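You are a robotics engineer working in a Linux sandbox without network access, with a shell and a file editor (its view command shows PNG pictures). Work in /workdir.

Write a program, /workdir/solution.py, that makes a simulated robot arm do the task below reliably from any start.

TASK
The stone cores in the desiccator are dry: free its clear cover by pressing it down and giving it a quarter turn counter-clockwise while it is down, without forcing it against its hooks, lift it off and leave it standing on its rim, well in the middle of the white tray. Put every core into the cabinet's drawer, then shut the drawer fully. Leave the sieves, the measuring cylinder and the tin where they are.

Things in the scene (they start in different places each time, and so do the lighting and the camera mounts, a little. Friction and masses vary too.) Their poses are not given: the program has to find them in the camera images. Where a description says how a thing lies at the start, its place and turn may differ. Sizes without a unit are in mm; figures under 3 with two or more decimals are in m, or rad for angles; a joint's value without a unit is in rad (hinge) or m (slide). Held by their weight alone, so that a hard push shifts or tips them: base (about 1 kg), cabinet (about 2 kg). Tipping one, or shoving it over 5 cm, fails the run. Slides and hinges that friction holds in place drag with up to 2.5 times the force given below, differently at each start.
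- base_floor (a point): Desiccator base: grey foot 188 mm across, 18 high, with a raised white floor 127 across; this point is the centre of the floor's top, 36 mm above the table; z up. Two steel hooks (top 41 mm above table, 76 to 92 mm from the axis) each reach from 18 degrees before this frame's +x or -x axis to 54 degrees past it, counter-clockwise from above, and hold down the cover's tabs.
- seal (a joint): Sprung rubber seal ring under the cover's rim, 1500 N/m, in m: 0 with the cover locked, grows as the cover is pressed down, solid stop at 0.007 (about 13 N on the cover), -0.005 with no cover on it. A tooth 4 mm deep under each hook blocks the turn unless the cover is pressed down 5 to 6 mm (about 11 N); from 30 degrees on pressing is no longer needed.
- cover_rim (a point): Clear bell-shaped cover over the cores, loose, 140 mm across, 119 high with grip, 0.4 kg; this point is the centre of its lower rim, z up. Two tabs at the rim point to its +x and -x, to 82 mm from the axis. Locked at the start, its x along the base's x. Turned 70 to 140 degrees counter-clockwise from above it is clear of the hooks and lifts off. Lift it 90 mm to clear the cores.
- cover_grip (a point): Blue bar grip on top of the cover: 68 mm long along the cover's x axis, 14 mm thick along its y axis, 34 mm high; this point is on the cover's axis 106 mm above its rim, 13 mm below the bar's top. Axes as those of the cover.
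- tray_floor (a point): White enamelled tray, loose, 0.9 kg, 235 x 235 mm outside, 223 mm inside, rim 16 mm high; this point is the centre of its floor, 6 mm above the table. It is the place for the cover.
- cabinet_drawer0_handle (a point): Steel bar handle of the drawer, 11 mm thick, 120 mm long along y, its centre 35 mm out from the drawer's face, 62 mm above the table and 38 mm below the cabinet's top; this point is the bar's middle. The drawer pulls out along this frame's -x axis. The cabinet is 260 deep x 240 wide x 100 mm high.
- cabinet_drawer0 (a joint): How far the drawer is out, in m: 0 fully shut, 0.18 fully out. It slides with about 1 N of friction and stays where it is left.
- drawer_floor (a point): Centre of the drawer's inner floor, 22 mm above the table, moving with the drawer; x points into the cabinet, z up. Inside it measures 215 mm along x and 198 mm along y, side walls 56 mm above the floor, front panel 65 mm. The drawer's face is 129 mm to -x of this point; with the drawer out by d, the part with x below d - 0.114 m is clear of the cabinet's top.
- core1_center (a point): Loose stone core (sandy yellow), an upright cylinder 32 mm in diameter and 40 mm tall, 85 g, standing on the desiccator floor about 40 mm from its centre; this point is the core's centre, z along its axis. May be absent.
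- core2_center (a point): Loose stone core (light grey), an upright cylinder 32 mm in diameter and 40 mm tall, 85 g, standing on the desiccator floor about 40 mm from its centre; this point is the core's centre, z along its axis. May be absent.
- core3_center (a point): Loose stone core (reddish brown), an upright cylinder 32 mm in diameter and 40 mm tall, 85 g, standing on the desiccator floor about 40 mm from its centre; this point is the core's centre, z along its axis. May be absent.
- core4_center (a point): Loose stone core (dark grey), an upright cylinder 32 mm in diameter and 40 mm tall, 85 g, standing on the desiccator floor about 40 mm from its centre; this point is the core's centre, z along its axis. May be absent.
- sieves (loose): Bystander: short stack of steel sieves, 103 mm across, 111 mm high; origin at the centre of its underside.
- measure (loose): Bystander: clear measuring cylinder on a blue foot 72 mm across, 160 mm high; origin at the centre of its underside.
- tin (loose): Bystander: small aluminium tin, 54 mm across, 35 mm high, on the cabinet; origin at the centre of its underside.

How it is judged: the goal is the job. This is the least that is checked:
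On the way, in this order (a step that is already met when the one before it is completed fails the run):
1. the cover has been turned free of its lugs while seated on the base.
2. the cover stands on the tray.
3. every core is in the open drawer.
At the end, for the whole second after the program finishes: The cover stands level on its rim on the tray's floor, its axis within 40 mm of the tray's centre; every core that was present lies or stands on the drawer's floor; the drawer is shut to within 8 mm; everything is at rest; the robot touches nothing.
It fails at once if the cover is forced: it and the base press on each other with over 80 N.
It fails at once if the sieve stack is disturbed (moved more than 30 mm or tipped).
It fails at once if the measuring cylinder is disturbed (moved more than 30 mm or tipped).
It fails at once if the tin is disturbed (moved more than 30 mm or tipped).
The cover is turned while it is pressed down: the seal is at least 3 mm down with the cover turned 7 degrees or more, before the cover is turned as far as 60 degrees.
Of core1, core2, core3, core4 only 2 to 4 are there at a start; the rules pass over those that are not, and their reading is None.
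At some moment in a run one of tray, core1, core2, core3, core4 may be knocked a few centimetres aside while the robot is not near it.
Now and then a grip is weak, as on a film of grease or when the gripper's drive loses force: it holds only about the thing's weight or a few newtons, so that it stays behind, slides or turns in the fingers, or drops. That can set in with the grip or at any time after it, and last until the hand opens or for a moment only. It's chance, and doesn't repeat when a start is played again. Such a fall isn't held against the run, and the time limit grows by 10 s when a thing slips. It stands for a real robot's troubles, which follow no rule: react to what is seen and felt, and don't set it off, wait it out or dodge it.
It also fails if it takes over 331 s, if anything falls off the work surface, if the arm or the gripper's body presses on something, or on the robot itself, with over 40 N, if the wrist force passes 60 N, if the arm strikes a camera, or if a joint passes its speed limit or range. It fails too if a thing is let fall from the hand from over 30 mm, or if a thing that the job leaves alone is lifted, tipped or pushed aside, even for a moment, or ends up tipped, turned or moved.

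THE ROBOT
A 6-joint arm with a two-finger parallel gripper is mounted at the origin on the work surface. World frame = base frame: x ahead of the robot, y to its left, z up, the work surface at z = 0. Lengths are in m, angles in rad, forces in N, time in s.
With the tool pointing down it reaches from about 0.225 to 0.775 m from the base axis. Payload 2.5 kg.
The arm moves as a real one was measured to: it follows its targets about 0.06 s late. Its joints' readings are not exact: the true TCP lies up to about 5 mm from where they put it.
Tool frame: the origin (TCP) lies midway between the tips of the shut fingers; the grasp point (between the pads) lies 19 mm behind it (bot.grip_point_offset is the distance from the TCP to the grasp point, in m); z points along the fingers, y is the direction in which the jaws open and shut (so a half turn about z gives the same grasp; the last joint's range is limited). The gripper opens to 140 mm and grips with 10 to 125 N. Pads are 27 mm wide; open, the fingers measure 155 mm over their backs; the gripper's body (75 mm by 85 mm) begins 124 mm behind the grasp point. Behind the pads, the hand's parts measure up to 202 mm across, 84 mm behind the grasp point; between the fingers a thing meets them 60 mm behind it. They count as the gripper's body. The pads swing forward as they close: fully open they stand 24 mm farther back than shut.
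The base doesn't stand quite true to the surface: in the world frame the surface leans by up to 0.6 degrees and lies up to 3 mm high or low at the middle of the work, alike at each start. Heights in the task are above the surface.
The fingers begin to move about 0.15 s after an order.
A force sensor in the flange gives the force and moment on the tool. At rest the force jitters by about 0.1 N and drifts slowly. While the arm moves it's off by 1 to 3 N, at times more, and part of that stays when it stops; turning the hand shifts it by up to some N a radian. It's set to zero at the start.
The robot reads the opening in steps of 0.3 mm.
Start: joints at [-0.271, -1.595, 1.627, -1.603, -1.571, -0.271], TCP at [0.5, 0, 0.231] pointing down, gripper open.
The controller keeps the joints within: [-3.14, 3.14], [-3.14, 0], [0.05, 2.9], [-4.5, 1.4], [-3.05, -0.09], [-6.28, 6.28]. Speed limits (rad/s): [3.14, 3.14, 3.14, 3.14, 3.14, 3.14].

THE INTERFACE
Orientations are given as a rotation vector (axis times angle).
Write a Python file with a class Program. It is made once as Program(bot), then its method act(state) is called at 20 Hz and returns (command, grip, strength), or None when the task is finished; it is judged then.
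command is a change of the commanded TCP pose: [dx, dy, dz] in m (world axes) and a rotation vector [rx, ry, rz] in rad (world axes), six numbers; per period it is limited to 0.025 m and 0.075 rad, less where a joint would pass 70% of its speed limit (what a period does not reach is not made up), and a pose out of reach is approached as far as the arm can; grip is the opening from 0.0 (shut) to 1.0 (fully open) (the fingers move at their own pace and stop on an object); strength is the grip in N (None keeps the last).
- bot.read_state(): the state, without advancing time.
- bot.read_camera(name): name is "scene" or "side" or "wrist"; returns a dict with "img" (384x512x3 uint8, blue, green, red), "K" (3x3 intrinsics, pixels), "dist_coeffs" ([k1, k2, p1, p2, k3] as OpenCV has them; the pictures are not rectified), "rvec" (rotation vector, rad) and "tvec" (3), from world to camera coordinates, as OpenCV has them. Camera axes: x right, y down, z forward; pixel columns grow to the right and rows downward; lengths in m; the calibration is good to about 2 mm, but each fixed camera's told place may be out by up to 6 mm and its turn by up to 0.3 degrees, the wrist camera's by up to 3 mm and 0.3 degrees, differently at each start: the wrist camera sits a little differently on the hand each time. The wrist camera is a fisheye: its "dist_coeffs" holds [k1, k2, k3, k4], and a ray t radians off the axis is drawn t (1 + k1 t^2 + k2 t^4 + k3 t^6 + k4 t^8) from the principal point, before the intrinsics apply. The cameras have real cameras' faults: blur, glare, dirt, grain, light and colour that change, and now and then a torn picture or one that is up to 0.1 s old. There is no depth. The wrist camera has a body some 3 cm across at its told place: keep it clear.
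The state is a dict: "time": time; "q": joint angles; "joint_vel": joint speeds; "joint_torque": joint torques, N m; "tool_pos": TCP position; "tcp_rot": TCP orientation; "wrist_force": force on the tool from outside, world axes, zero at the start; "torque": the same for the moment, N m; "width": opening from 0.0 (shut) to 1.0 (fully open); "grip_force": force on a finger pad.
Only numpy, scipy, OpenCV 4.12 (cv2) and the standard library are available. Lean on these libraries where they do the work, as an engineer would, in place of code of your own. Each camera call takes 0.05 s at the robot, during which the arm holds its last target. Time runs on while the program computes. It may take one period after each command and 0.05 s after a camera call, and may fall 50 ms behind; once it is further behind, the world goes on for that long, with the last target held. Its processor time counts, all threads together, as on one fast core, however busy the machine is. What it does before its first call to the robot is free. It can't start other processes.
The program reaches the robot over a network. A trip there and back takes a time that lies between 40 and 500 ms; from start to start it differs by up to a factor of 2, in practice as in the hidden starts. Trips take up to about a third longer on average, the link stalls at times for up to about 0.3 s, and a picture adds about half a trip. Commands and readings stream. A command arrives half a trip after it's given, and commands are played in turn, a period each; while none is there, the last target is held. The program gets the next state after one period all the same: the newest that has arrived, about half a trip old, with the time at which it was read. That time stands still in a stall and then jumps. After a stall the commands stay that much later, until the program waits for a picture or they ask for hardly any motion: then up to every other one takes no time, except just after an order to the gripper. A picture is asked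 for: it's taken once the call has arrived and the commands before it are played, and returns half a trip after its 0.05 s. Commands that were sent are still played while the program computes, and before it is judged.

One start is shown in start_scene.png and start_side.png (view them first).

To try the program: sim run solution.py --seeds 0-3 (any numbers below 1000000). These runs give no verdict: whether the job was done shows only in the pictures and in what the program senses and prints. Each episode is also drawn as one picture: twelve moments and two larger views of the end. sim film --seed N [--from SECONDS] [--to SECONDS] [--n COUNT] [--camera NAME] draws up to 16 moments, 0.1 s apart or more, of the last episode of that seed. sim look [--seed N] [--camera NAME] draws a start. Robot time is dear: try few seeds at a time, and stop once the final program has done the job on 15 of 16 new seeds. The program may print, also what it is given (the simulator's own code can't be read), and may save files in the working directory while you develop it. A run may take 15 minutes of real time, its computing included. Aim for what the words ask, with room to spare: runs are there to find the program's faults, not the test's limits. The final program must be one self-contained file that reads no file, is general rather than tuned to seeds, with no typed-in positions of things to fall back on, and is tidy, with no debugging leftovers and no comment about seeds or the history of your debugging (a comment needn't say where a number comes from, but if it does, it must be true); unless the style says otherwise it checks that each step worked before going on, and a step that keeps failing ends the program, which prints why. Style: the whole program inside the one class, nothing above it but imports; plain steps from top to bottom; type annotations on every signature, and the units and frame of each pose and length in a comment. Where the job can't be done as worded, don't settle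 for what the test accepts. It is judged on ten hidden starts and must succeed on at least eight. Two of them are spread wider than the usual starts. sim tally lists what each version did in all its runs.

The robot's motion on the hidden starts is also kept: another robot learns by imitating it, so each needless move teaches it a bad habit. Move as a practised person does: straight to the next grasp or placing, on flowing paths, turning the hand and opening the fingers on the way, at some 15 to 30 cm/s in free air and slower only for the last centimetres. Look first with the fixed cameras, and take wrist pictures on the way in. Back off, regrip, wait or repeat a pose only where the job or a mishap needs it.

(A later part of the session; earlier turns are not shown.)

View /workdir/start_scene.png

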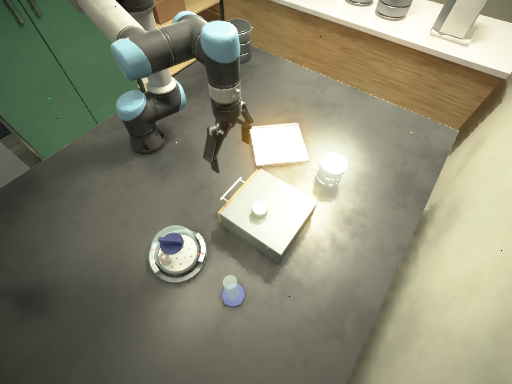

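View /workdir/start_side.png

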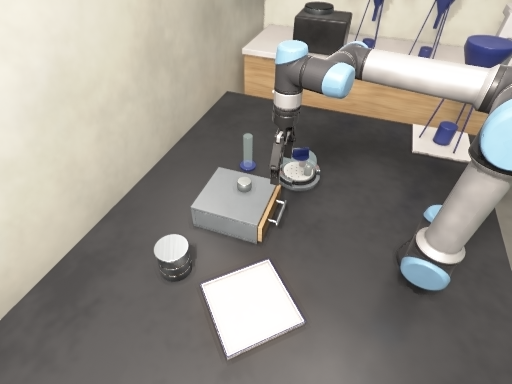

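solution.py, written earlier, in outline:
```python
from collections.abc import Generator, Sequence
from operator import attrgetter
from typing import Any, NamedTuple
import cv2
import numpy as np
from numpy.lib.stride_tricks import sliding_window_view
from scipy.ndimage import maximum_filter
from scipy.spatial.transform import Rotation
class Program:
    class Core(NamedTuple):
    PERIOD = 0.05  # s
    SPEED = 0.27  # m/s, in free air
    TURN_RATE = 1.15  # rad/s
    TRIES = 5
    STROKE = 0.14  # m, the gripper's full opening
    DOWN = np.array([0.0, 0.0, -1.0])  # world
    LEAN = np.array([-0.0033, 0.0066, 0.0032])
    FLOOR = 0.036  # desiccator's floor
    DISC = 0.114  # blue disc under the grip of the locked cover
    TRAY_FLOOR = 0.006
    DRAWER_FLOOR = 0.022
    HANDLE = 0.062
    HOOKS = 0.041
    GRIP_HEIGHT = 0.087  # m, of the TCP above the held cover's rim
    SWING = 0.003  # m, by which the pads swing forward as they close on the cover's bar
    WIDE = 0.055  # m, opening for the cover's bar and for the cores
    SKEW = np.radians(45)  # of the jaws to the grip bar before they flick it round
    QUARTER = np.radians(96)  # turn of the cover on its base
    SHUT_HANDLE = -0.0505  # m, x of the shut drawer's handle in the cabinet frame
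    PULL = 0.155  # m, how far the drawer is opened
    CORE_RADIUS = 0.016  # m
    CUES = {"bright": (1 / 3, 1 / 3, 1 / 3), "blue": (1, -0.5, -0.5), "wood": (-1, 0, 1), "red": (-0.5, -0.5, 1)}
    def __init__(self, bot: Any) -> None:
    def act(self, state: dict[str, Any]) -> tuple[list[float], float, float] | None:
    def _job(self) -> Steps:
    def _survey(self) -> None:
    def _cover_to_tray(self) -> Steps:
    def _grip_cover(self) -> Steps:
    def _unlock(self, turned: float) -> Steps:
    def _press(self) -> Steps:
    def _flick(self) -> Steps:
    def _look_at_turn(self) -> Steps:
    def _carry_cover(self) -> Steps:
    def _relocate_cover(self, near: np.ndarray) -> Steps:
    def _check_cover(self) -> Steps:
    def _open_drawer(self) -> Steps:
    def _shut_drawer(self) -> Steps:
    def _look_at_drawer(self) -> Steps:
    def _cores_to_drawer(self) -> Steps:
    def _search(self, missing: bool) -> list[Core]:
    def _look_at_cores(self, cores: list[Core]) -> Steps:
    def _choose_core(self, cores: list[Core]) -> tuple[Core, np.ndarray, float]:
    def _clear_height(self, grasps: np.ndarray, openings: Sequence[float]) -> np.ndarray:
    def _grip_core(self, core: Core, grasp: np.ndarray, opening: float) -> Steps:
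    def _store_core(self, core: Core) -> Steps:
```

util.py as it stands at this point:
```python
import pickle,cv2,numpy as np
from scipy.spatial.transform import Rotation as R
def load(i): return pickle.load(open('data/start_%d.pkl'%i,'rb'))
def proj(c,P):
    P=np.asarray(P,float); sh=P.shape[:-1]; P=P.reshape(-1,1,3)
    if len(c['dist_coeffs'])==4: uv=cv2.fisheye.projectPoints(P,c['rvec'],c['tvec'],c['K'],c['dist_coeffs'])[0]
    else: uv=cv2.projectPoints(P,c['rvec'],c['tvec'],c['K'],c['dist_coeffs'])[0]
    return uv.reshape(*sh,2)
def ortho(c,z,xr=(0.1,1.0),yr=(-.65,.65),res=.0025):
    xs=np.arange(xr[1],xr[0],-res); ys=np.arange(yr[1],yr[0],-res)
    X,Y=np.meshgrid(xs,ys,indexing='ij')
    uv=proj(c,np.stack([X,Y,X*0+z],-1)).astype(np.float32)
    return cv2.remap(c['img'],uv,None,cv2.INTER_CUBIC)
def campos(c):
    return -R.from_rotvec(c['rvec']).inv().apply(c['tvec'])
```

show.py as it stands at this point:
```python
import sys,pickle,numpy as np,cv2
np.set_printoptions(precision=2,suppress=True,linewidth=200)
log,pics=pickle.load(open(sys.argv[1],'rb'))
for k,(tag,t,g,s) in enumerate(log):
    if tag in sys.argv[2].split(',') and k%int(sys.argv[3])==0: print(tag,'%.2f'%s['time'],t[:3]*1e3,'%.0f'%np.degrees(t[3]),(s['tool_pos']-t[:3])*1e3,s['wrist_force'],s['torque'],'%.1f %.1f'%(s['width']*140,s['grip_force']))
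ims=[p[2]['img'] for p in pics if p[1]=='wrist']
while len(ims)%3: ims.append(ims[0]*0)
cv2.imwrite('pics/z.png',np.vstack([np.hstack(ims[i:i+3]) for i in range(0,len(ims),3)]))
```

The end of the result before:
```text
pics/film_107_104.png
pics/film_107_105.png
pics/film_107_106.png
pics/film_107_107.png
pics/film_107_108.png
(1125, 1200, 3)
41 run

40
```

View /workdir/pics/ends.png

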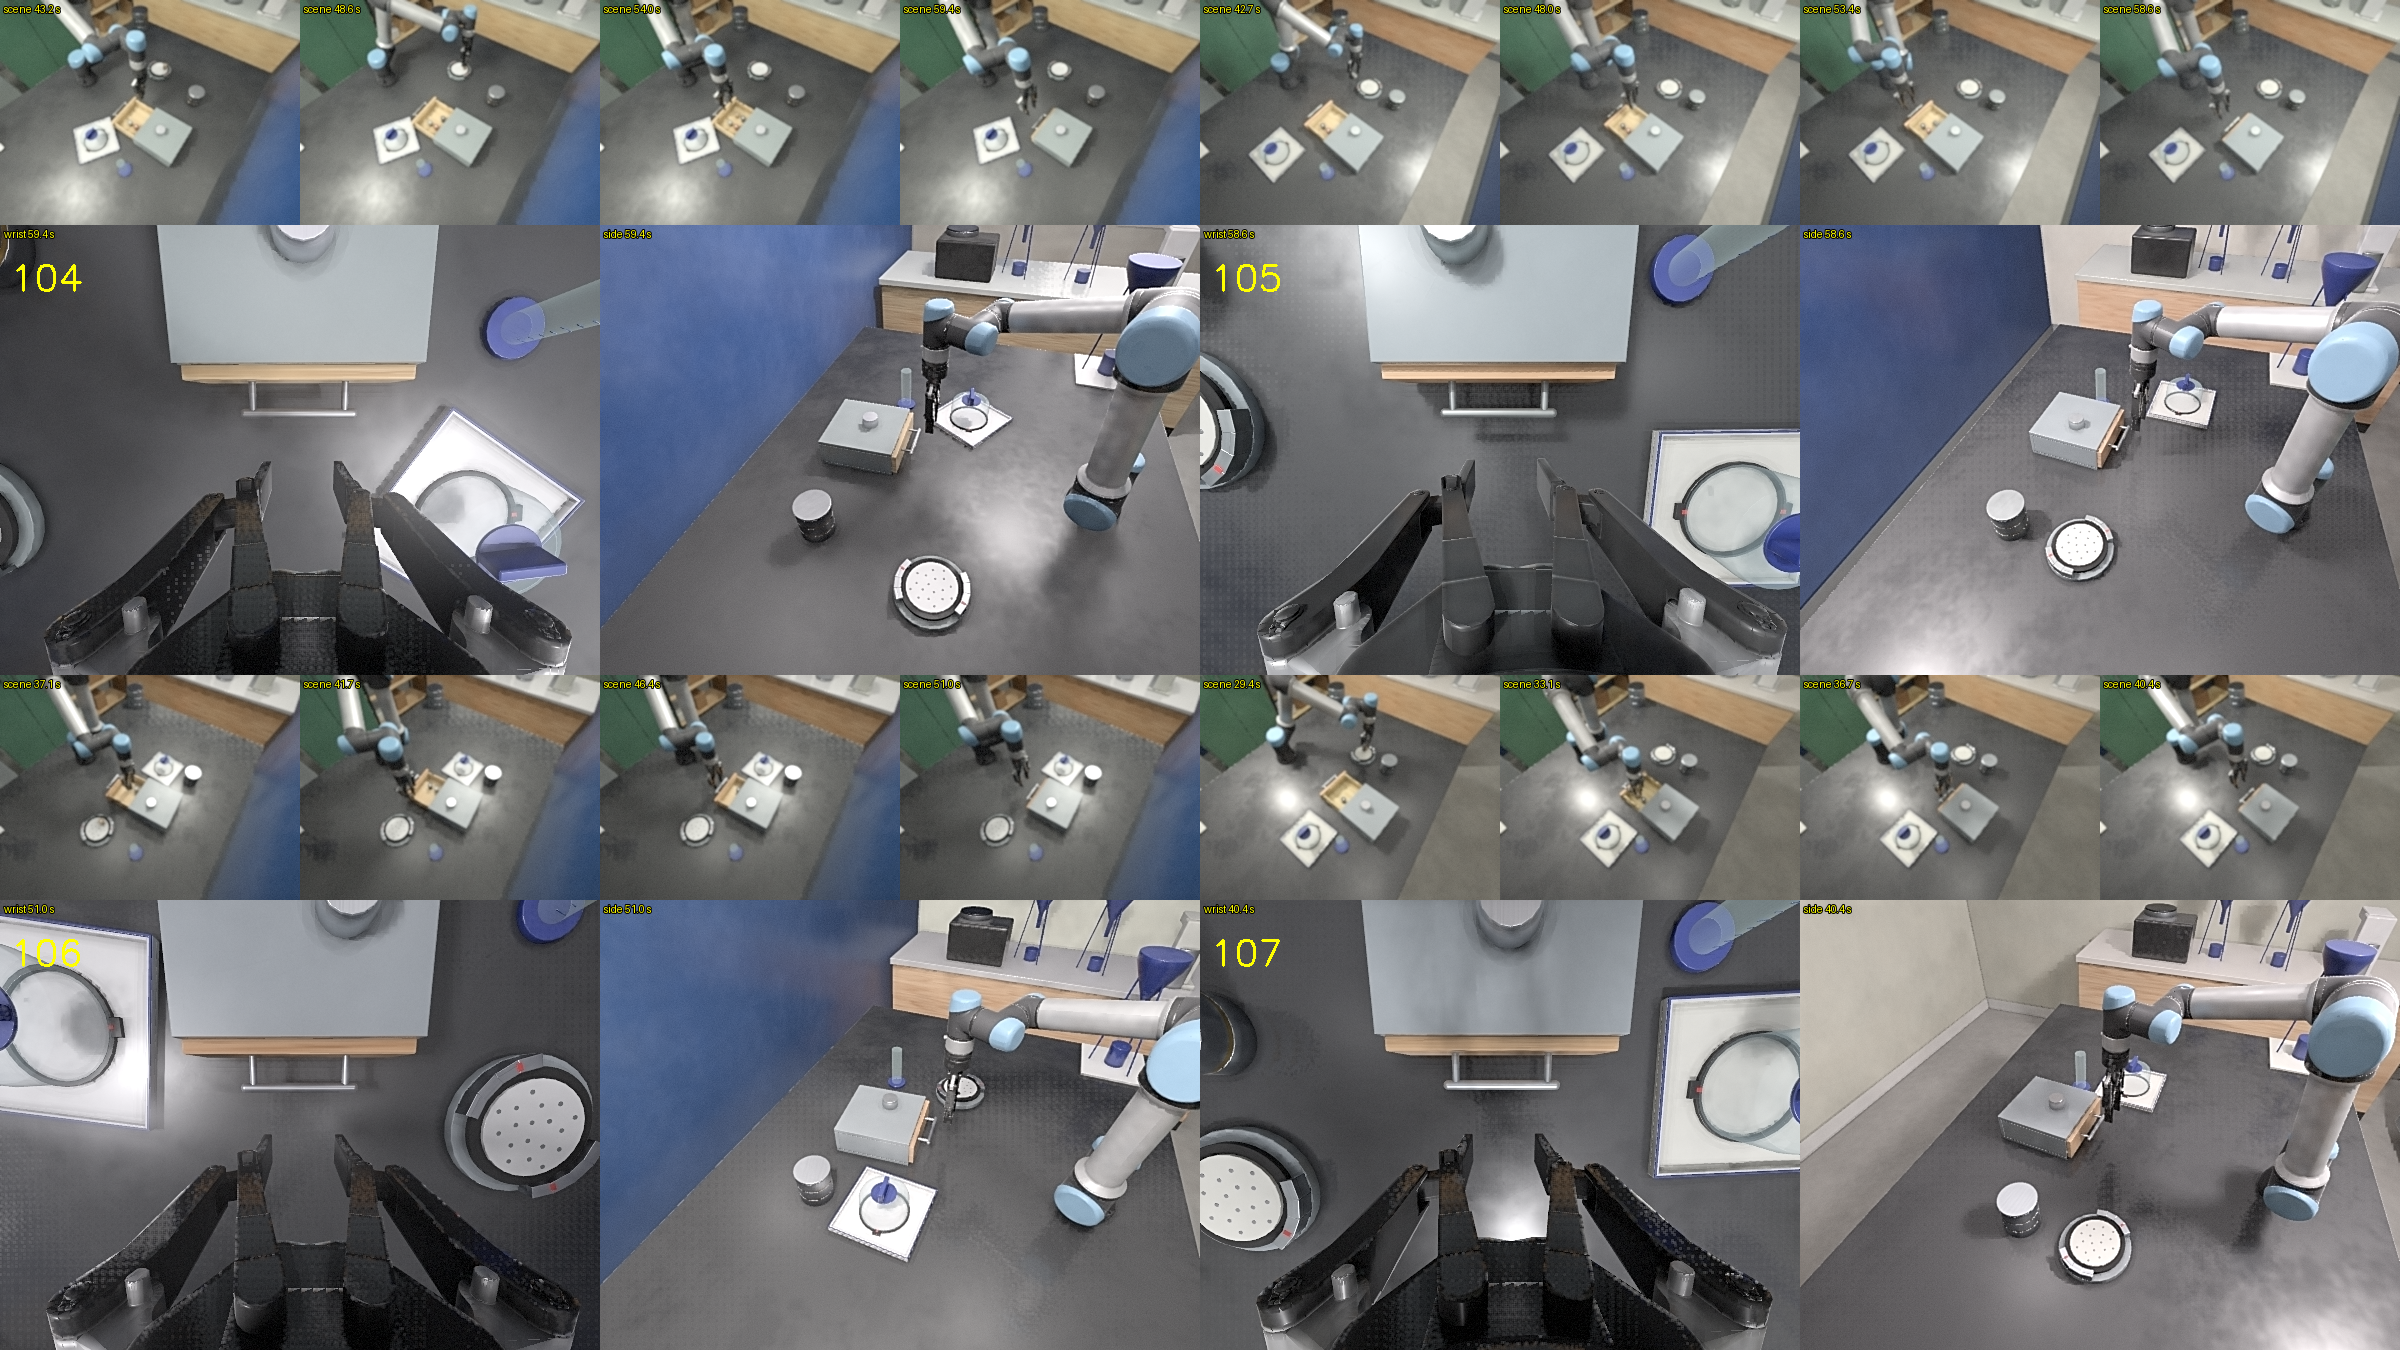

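```bash
cd /workdir && cat > t10.py <<'P'
from util import *; import glob,sys
from solution import Program
from multiprocessing import Pool
np.set_printoptions(precision=2,suppress=True,linewidth=200)
class B:
    def read_state(s): return dict(tool_pos=np.array([.5,0,.231]),tcp_rot=[np.pi,0,0])
    def read_camera(s,n): return s.q[n]
class Q(Program):
    def _find(s,views,model,*a,**k):
        r=super()._find(views,model,*a,**k); s.f.append((model,*r)); return r
def pics(f):
    d=pickle.load(open(f,'rb'))
    return {p[0]:p[2] for p in d['pics'][:3]} if 'pics' in d else {n:d[n] for n in ('scene','side','wrist')}
files=['data/r109.pkl']+sorted(glob.glob('data/r2??.pkl'))+['data/start_%d.pkl'%i for i in range(30)]+sorted(glob.glob('data/r[345]?.pkl'))
def run(f):
    b=B(); b.q=pics(f); P=Q(b); P.f=[]
    try: P._survey(); ok=1
    except RuntimeError: ok=0
    ims=[]
    for n in ('scene','side'):
        v=b.q[n]; im=v['img'].copy()
        for model,p,sc in P.f[:6]:
            for z,cue,o in model:
                for u in proj(v,np.c_[P._place(p,o[:,:2]),np.full(len(o),z+p[2])]):
                    if np.abs(u).max()<2000: cv2.circle(im,tuple(int(round(t)) for t in u),1,(0,0,255),-1)
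        cv2.putText(im,f[5:-4],(5,20),0,.6,(0,255,255),2); ims.append(im)
    return f,ok,np.array([x[2] for x in P.f[:9]]),np.hstack(ims),getattr(P,'handle',0) is None
if __name__=='__main__':
    r=Pool(8).map(run,files); S=np.array([x[2] for x in r if x[1]]); print(len(r),'min',S.min(0),'p10',np.percentile(S,10,0))
    r.sort(key=lambda x:x[2][:3].min())
    for x in r[:8]: print(x[0],x[1],x[2],x[4])
    w=r[:4]+[min([x for x in r if x[1]],key=lambda x:x[2][k]) for k in (3,4,5,7)]
    cv2.imwrite('pics/z.png',np.vstack([np.hstack([x[3] for x in w[i:i+2]]) for i in range(0,8,2)]))
P
python3 t10.py
```

View /workdir/pics/z.png

```text
Traceback (most recent call last):
  File "/workdir/t10.py", line 29, in <module>
    r=Pool(8).map(run,files); S=np.array([x[2] for x in r if x[1]]); print(len(r),'min',S.min(0),'p10',np.percentile(S,10,0))
                                ~~~~~~~~^^^^^^^^^^^^^^^^^^^^^^^^^^^
ValueError: setting an array element with a sequence. The requested array has an inhomogeneous shape after 1 dimensions. The detected shape was (83,) + inhomogeneous part.
```

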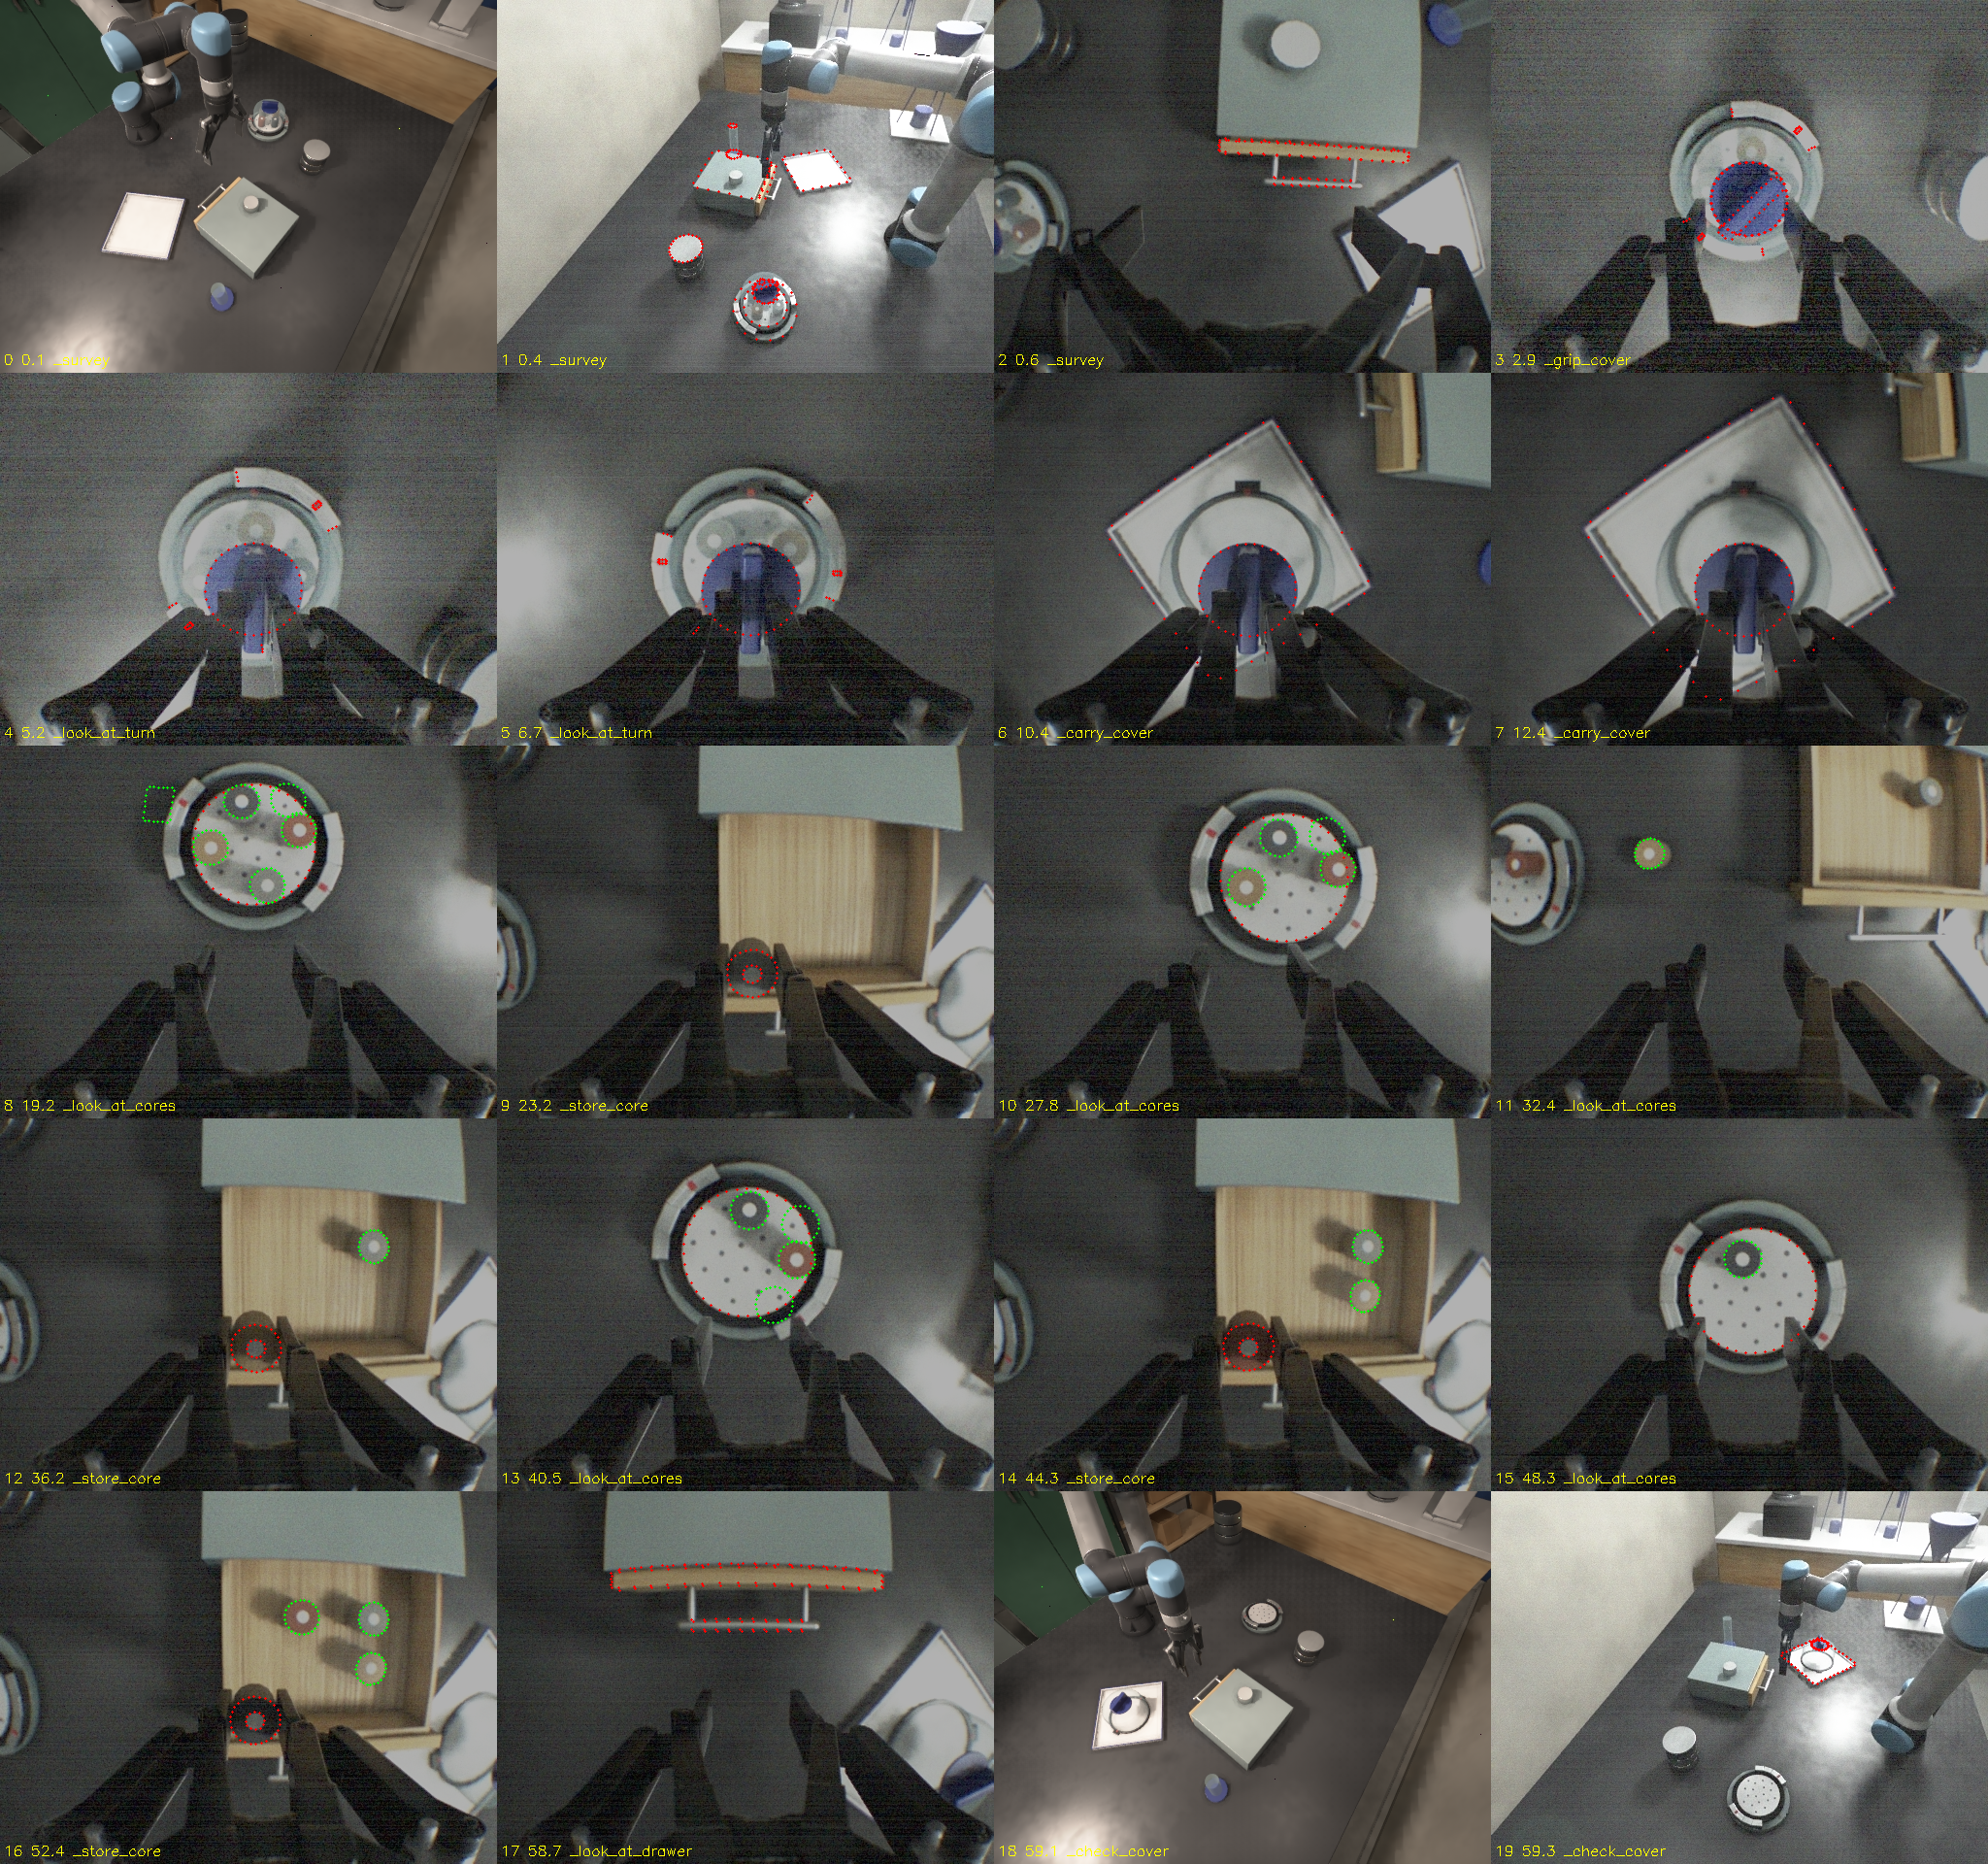

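```bash
cd /workdir && sed -i 's/P.f\[:9\]/P.f[:8]/' t10.py && python3 t10.py
```

```text
85 min [0.34 0.5  0.43 0.37 0.4  0.64 0.3  0.29] p10 [0.41 0.62 0.52 0.5  0.51 0.71 0.59 0.49]
data/r109.pkl 0 [0.24 0.75 0.71 0.24 0.75 0.71 0.24 0.75] False
data/r230.pkl 0 [0.27 0.77 0.44 0.27 0.77 0.44 0.27 0.77] False
data/start_27.pkl 1 [0.34 0.64 0.57 0.45 0.62 0.74 0.83 0.68] False
data/start_19.pkl 1 [0.38 0.62 0.69 0.55 0.65 0.71 0.67 0.47] False
data/start_8.pkl 1 [0.38 0.51 0.53 0.5  0.66 0.77 0.7  0.55] False
data/r234.pkl 1 [0.39 0.8  0.58 0.46 0.61 0.8  0.62 0.61] False
data/start_1.pkl 1 [0.41 0.83 0.59 0.37 0.64 0.96 0.76 0.57] False
data/start_12.pkl 1 [0.41 0.66 0.55 0.51 0.65 0.83 0.54 0.41] False
```

View /workdir/pics/z.png

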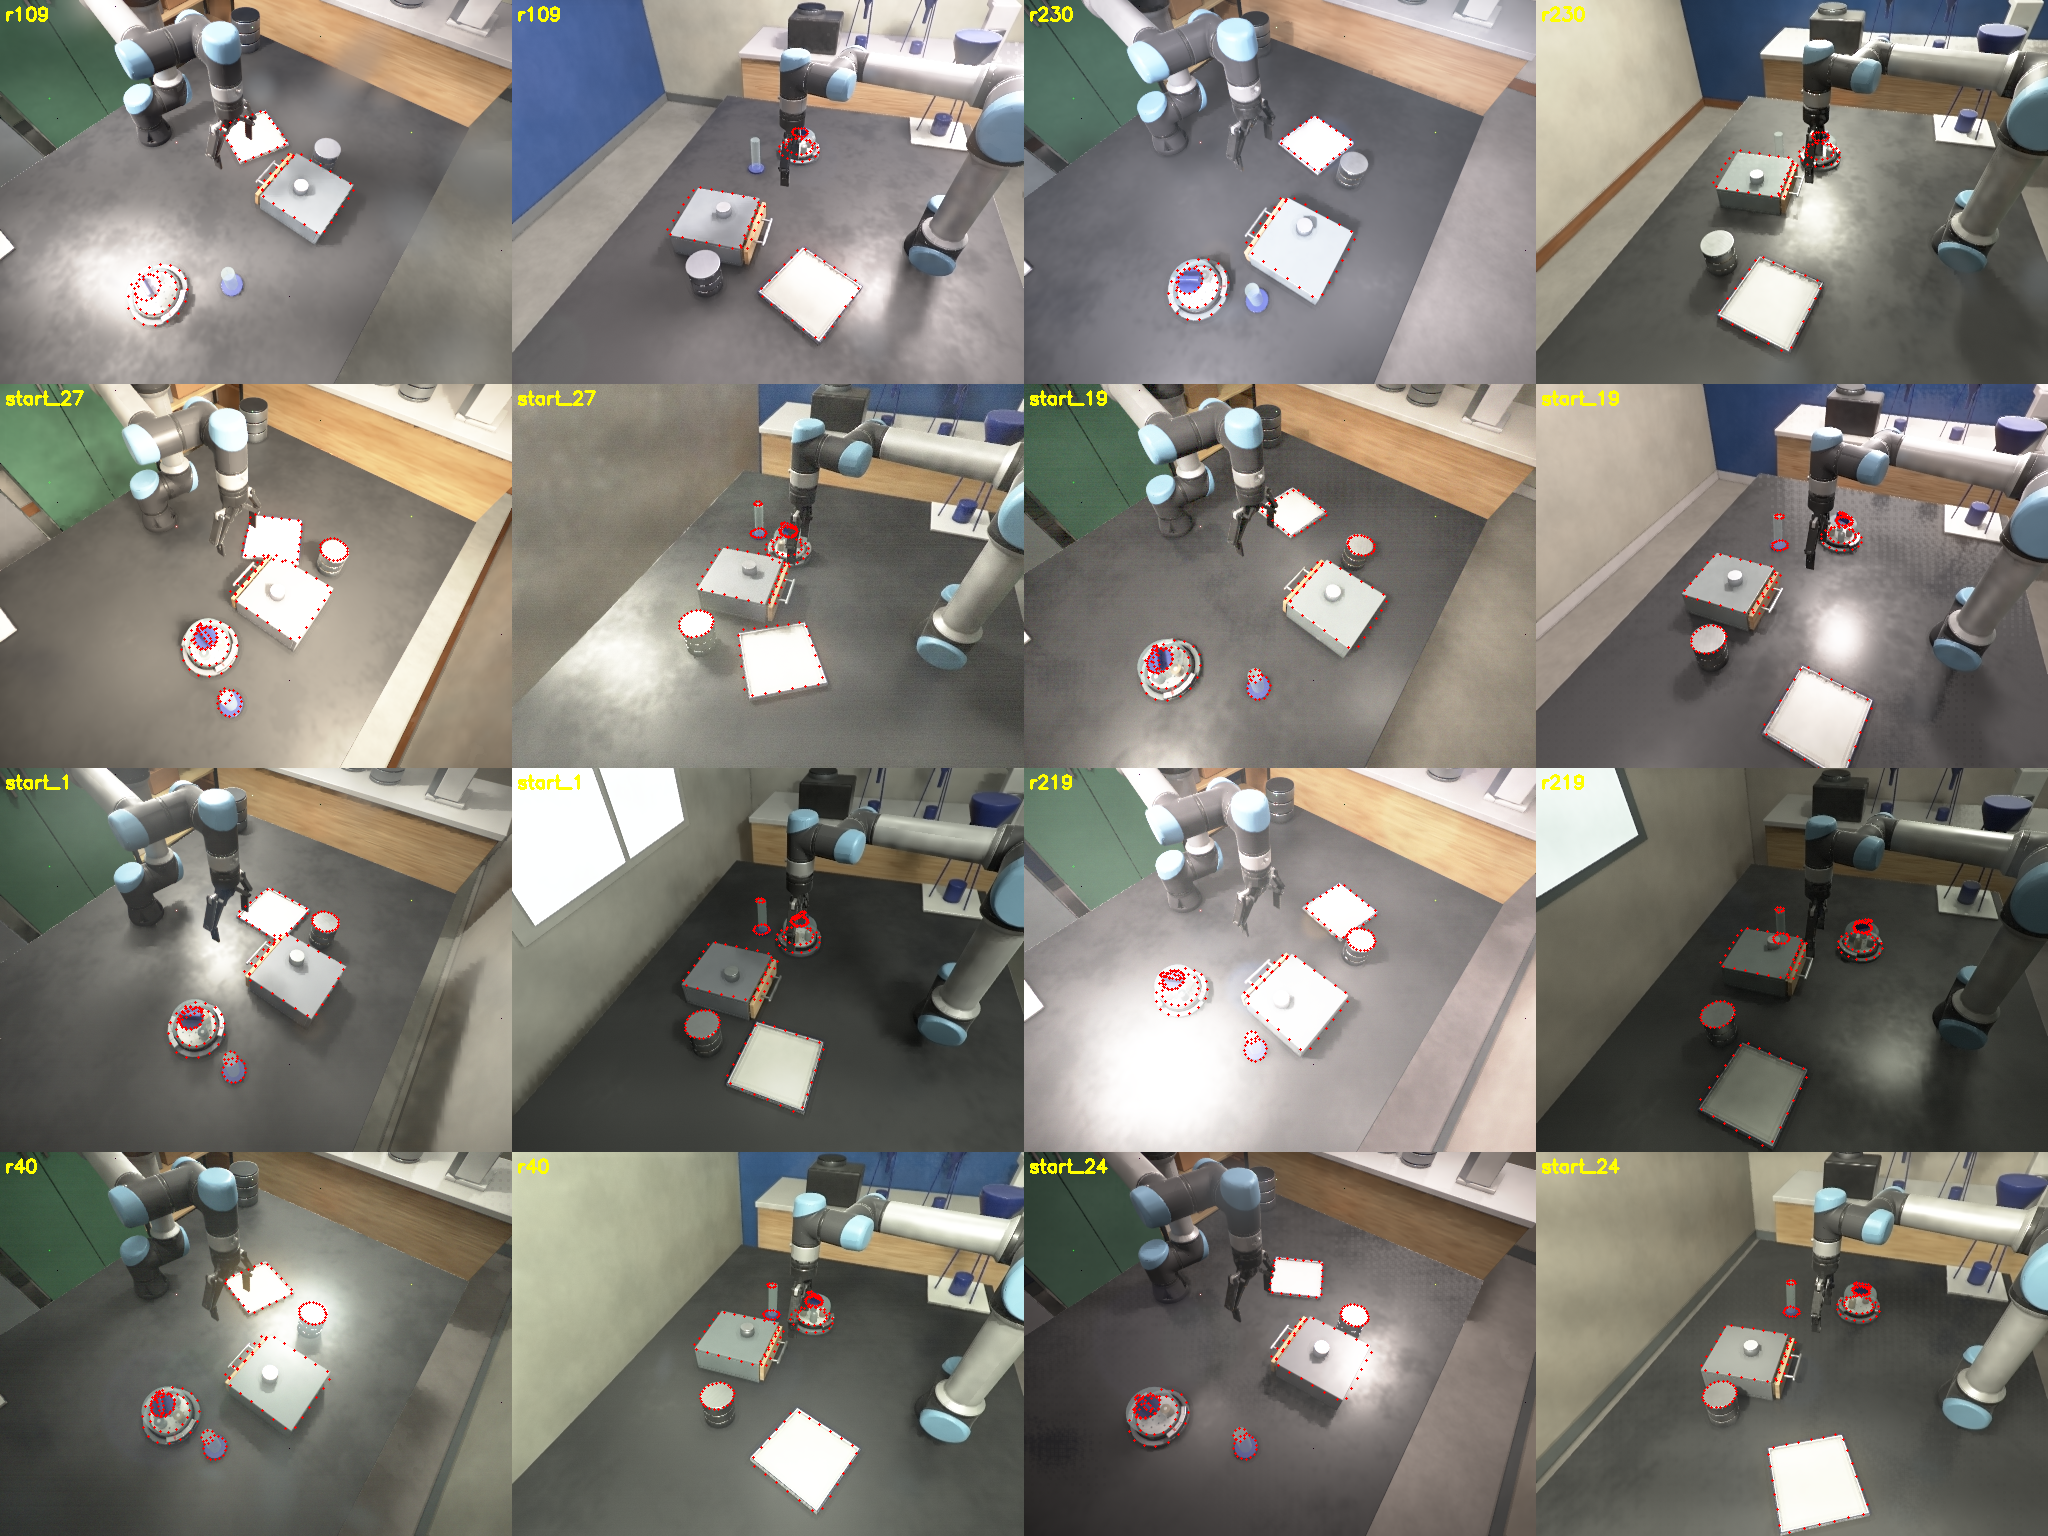

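```bash
cd /workdir && cat > t11.py <<'P'
from t10 import *
from scipy.ndimage import maximum_filter
def ev(f):
    b=B(); b.q=pics(f); P=Program(b); V=[P._picture(n) for n in ('scene','side')]
    des=[(P.DISC,"blue",P._circle(0.036,16)),(P.FLOOR,"bright",P._circle(0.0635,16)),(0.018,"bright",P._circle(0.094,16))]
    cab=[(0.1,"any",P._box(0.26,0.24,6)+[0.13,0,0]),(0.087,"wood",P._sides(0.02,0.235,6)+[-0.012,0,0])]
    mea=[(0.006,"blue",P._circle(0.036,16)),(0.16,"bright",P._circle(0.017,8))]
    out=[]
    for m,c,st,yaws in ((des,.5,.005,[0]),(mea,.6,.005,[0]),([(0.111,"any",P._circle(0.0515,24))],.6,.005,[0]),(P._tray_model(6),.5,.006,np.radians(np.arange(0,90,6))),(cab,.5,.006,np.radians(np.arange(-60,61,4)))):
        w=np.float32([len(o) for _,_,o in m]); w/=w.sum(); c=np.array([c,0,0])
        S=[np.tensordot(w,P._match([v],m,c,(.36,.72),st,yaws),1) for v in V]; g=P._grid(c,(.36,.72),st); r=[]
        for A in (sum(S)/2, sum(maximum_filter(s,(1,3,3))+.2*s for s in S)/2.4):
            A=A.max(0); i=np.unravel_index(A.argmax(),A.shape); far=np.linalg.norm(g-g[i],axis=-1)>.04
            r+=[A.max(),A[far].max(),*g[i]]
        out.append(r)
    return np.array(out)
if __name__=='__main__':
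    R=np.array(Pool(8).map(ev,files))
    for k,n in enumerate(('des','measure','sieves','tray','cab')):
        print(n,'moved',np.linalg.norm(R[:,k,2:4]-R[:,k,6:8],axis=1).max().round(3),'range',R[:,k,2:4].min(0),R[:,k,2:4].max(0))
        for o in (0,4): print('   best',np.sort(R[:,k,o])[:4],'second max',R[:,k,o+1].max().round(2),'ratio',np.sort(R[:,k,o]/R[:,k,o+1])[:4])
P
python3 t11.py; cat > t12.py <<'P'
from t10 import *
def ev(f):
    b=B(); b.q=pics(f); P=Q(b); P.f=[]
    try: P._survey()
    except RuntimeError: return 9,None,f
    v=b.q['wrist']; im=v['img'].copy()
    for model,p,sc in P.f[7:9]:
        for z,cue,o in model:
            for u in proj(v,np.c_[P._place(p,o[:,:2]),np.full(len(o),z+p[2])]): cv2.circle(im,tuple(int(round(t)) for t in u),1,(0,0,255),-1)
    cv2.putText(im,'%s %.2f'%(f[5:-4],P.f[7][2]),(5,250),0,.6,(0,255,255),2)
    return P.f[7][2],im[:270],(None if P.handle is None else round(1e3*(P.SHUT_HANDLE-P._local(P.cabinet,P.handle[:2])[0]),1))
r=sorted(Pool(8).map(ev,files),key=lambda x:x[0]); print(sorted(x[2] for x in r if isinstance(x[2],float)))
w=r[:6]+sorted([x for x in r if isinstance(x[2],float)],key=lambda x:-x[2])[:2]
cv2.imwrite('pics/z.png',np.vstack([np.hstack([x[1] for x in w[i:i+4]]) for i in (0,4)]))
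P
python3 t12.py | sed 's/np.float64//g'
```

View /workdir/pics/z.png

```text
des moved 0.011 range [ 0.33 -0.45] [0.62 0.47]
   best [0.24 0.27 0.34 0.38] second max 0.27 ratio [1.38 1.6  1.66 1.67]
   best [0.28 0.33 0.43 0.44] second max 0.32 ratio [1.45 1.53 1.83 1.9 ]
measure moved 0.007 range [ 0.67 -0.36] [ 0.8  -0.21]
   best [0.4  0.42 0.46 0.46] second max 0.35 ratio [1.49 1.61 1.68 1.72]
   best [0.4  0.47 0.47 0.49] second max 0.39 ratio [1.4  1.56 1.61 1.63]
sieves moved 0.007 range [0.67 0.23] [0.84 0.35]
   best [0.64 0.64 0.64 0.66] second max 0.48 ratio [1.47 1.6  1.61 1.62]
   best [0.71 0.74 0.77 0.78] second max 0.51 ratio [1.69 1.7  1.7  1.7 ]
tray moved 0.008 range [ 0.34 -0.48] [0.61 0.44]
   best [0.5  0.51 0.54 0.56] second max 0.51 ratio [1.31 1.34 1.37 1.4 ]
   best [0.59 0.63 0.64 0.65] second max 0.54 ratio [1.33 1.34 1.48 1.5 ]
cab moved 0.017 range [ 0.53 -0.13] [0.67 0.13]
   best [0.43 0.44 0.48 0.48] second max 0.42 ratio [1.4  1.43 1.44 1.53]
   best [0.54 0.56 0.56 0.56] second max 0.45 ratio [1.52 1.57 1.59 1.63]
[(-2.5), (-2.4), (-2.0), (-2.0), (-1.8), (-1.5), (-1.1), (-1.0), (-1.0), (-0.9), (-0.9), (-0.8), (-0.8), (-0.7), (-0.2), (-0.2), (0.0), (-0.0), (0.0), (-0.0), (0.1), (0.1), (0.2), (0.2), (0.5), (0.7), (0.9), (0.9), (1.0), (1.3), (1.3), (1.5), (1.5), (1.5), (1.7), (1.8), (2.0), (2.0), (2.1), (2.2), (2.3), (2.4), (2.5), (2.8), (2.9), (3.0), (3.1), (3.1), (3.1), (3.4), (3.5), (3.5), (3.7), (4.3), (4.8), (4.9), (4.9), (5.2), (5.2), (5.5), (6.1), (6.1), (6.3), (6.8), (6.8), (7.1), (7.1), (7.2), (7.3), (7.4), (7.4), (7.6), (7.8), (8.4), (8.5), (8.6), (8.6), (8.9), (8.9), (9.2), (10.3), (10.5)]
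```

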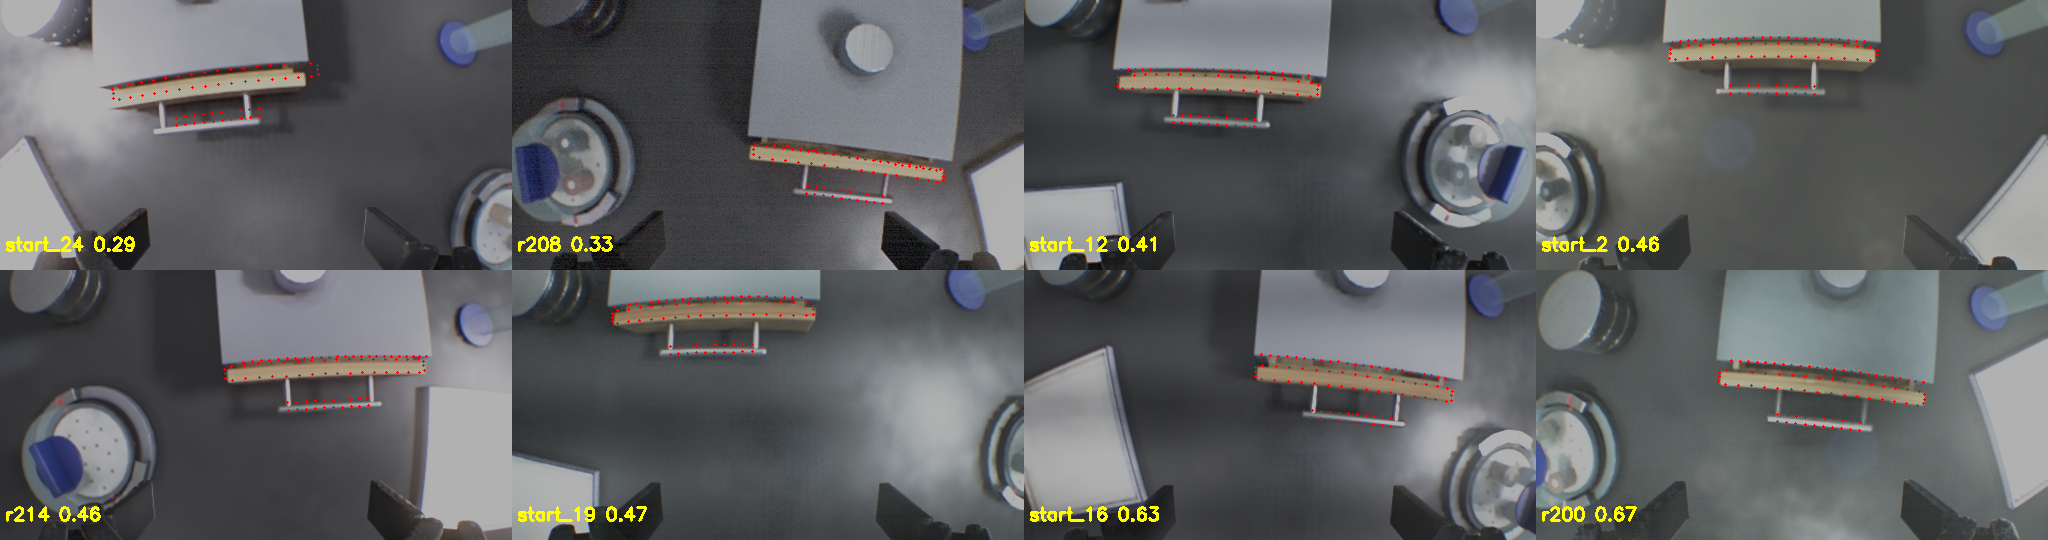

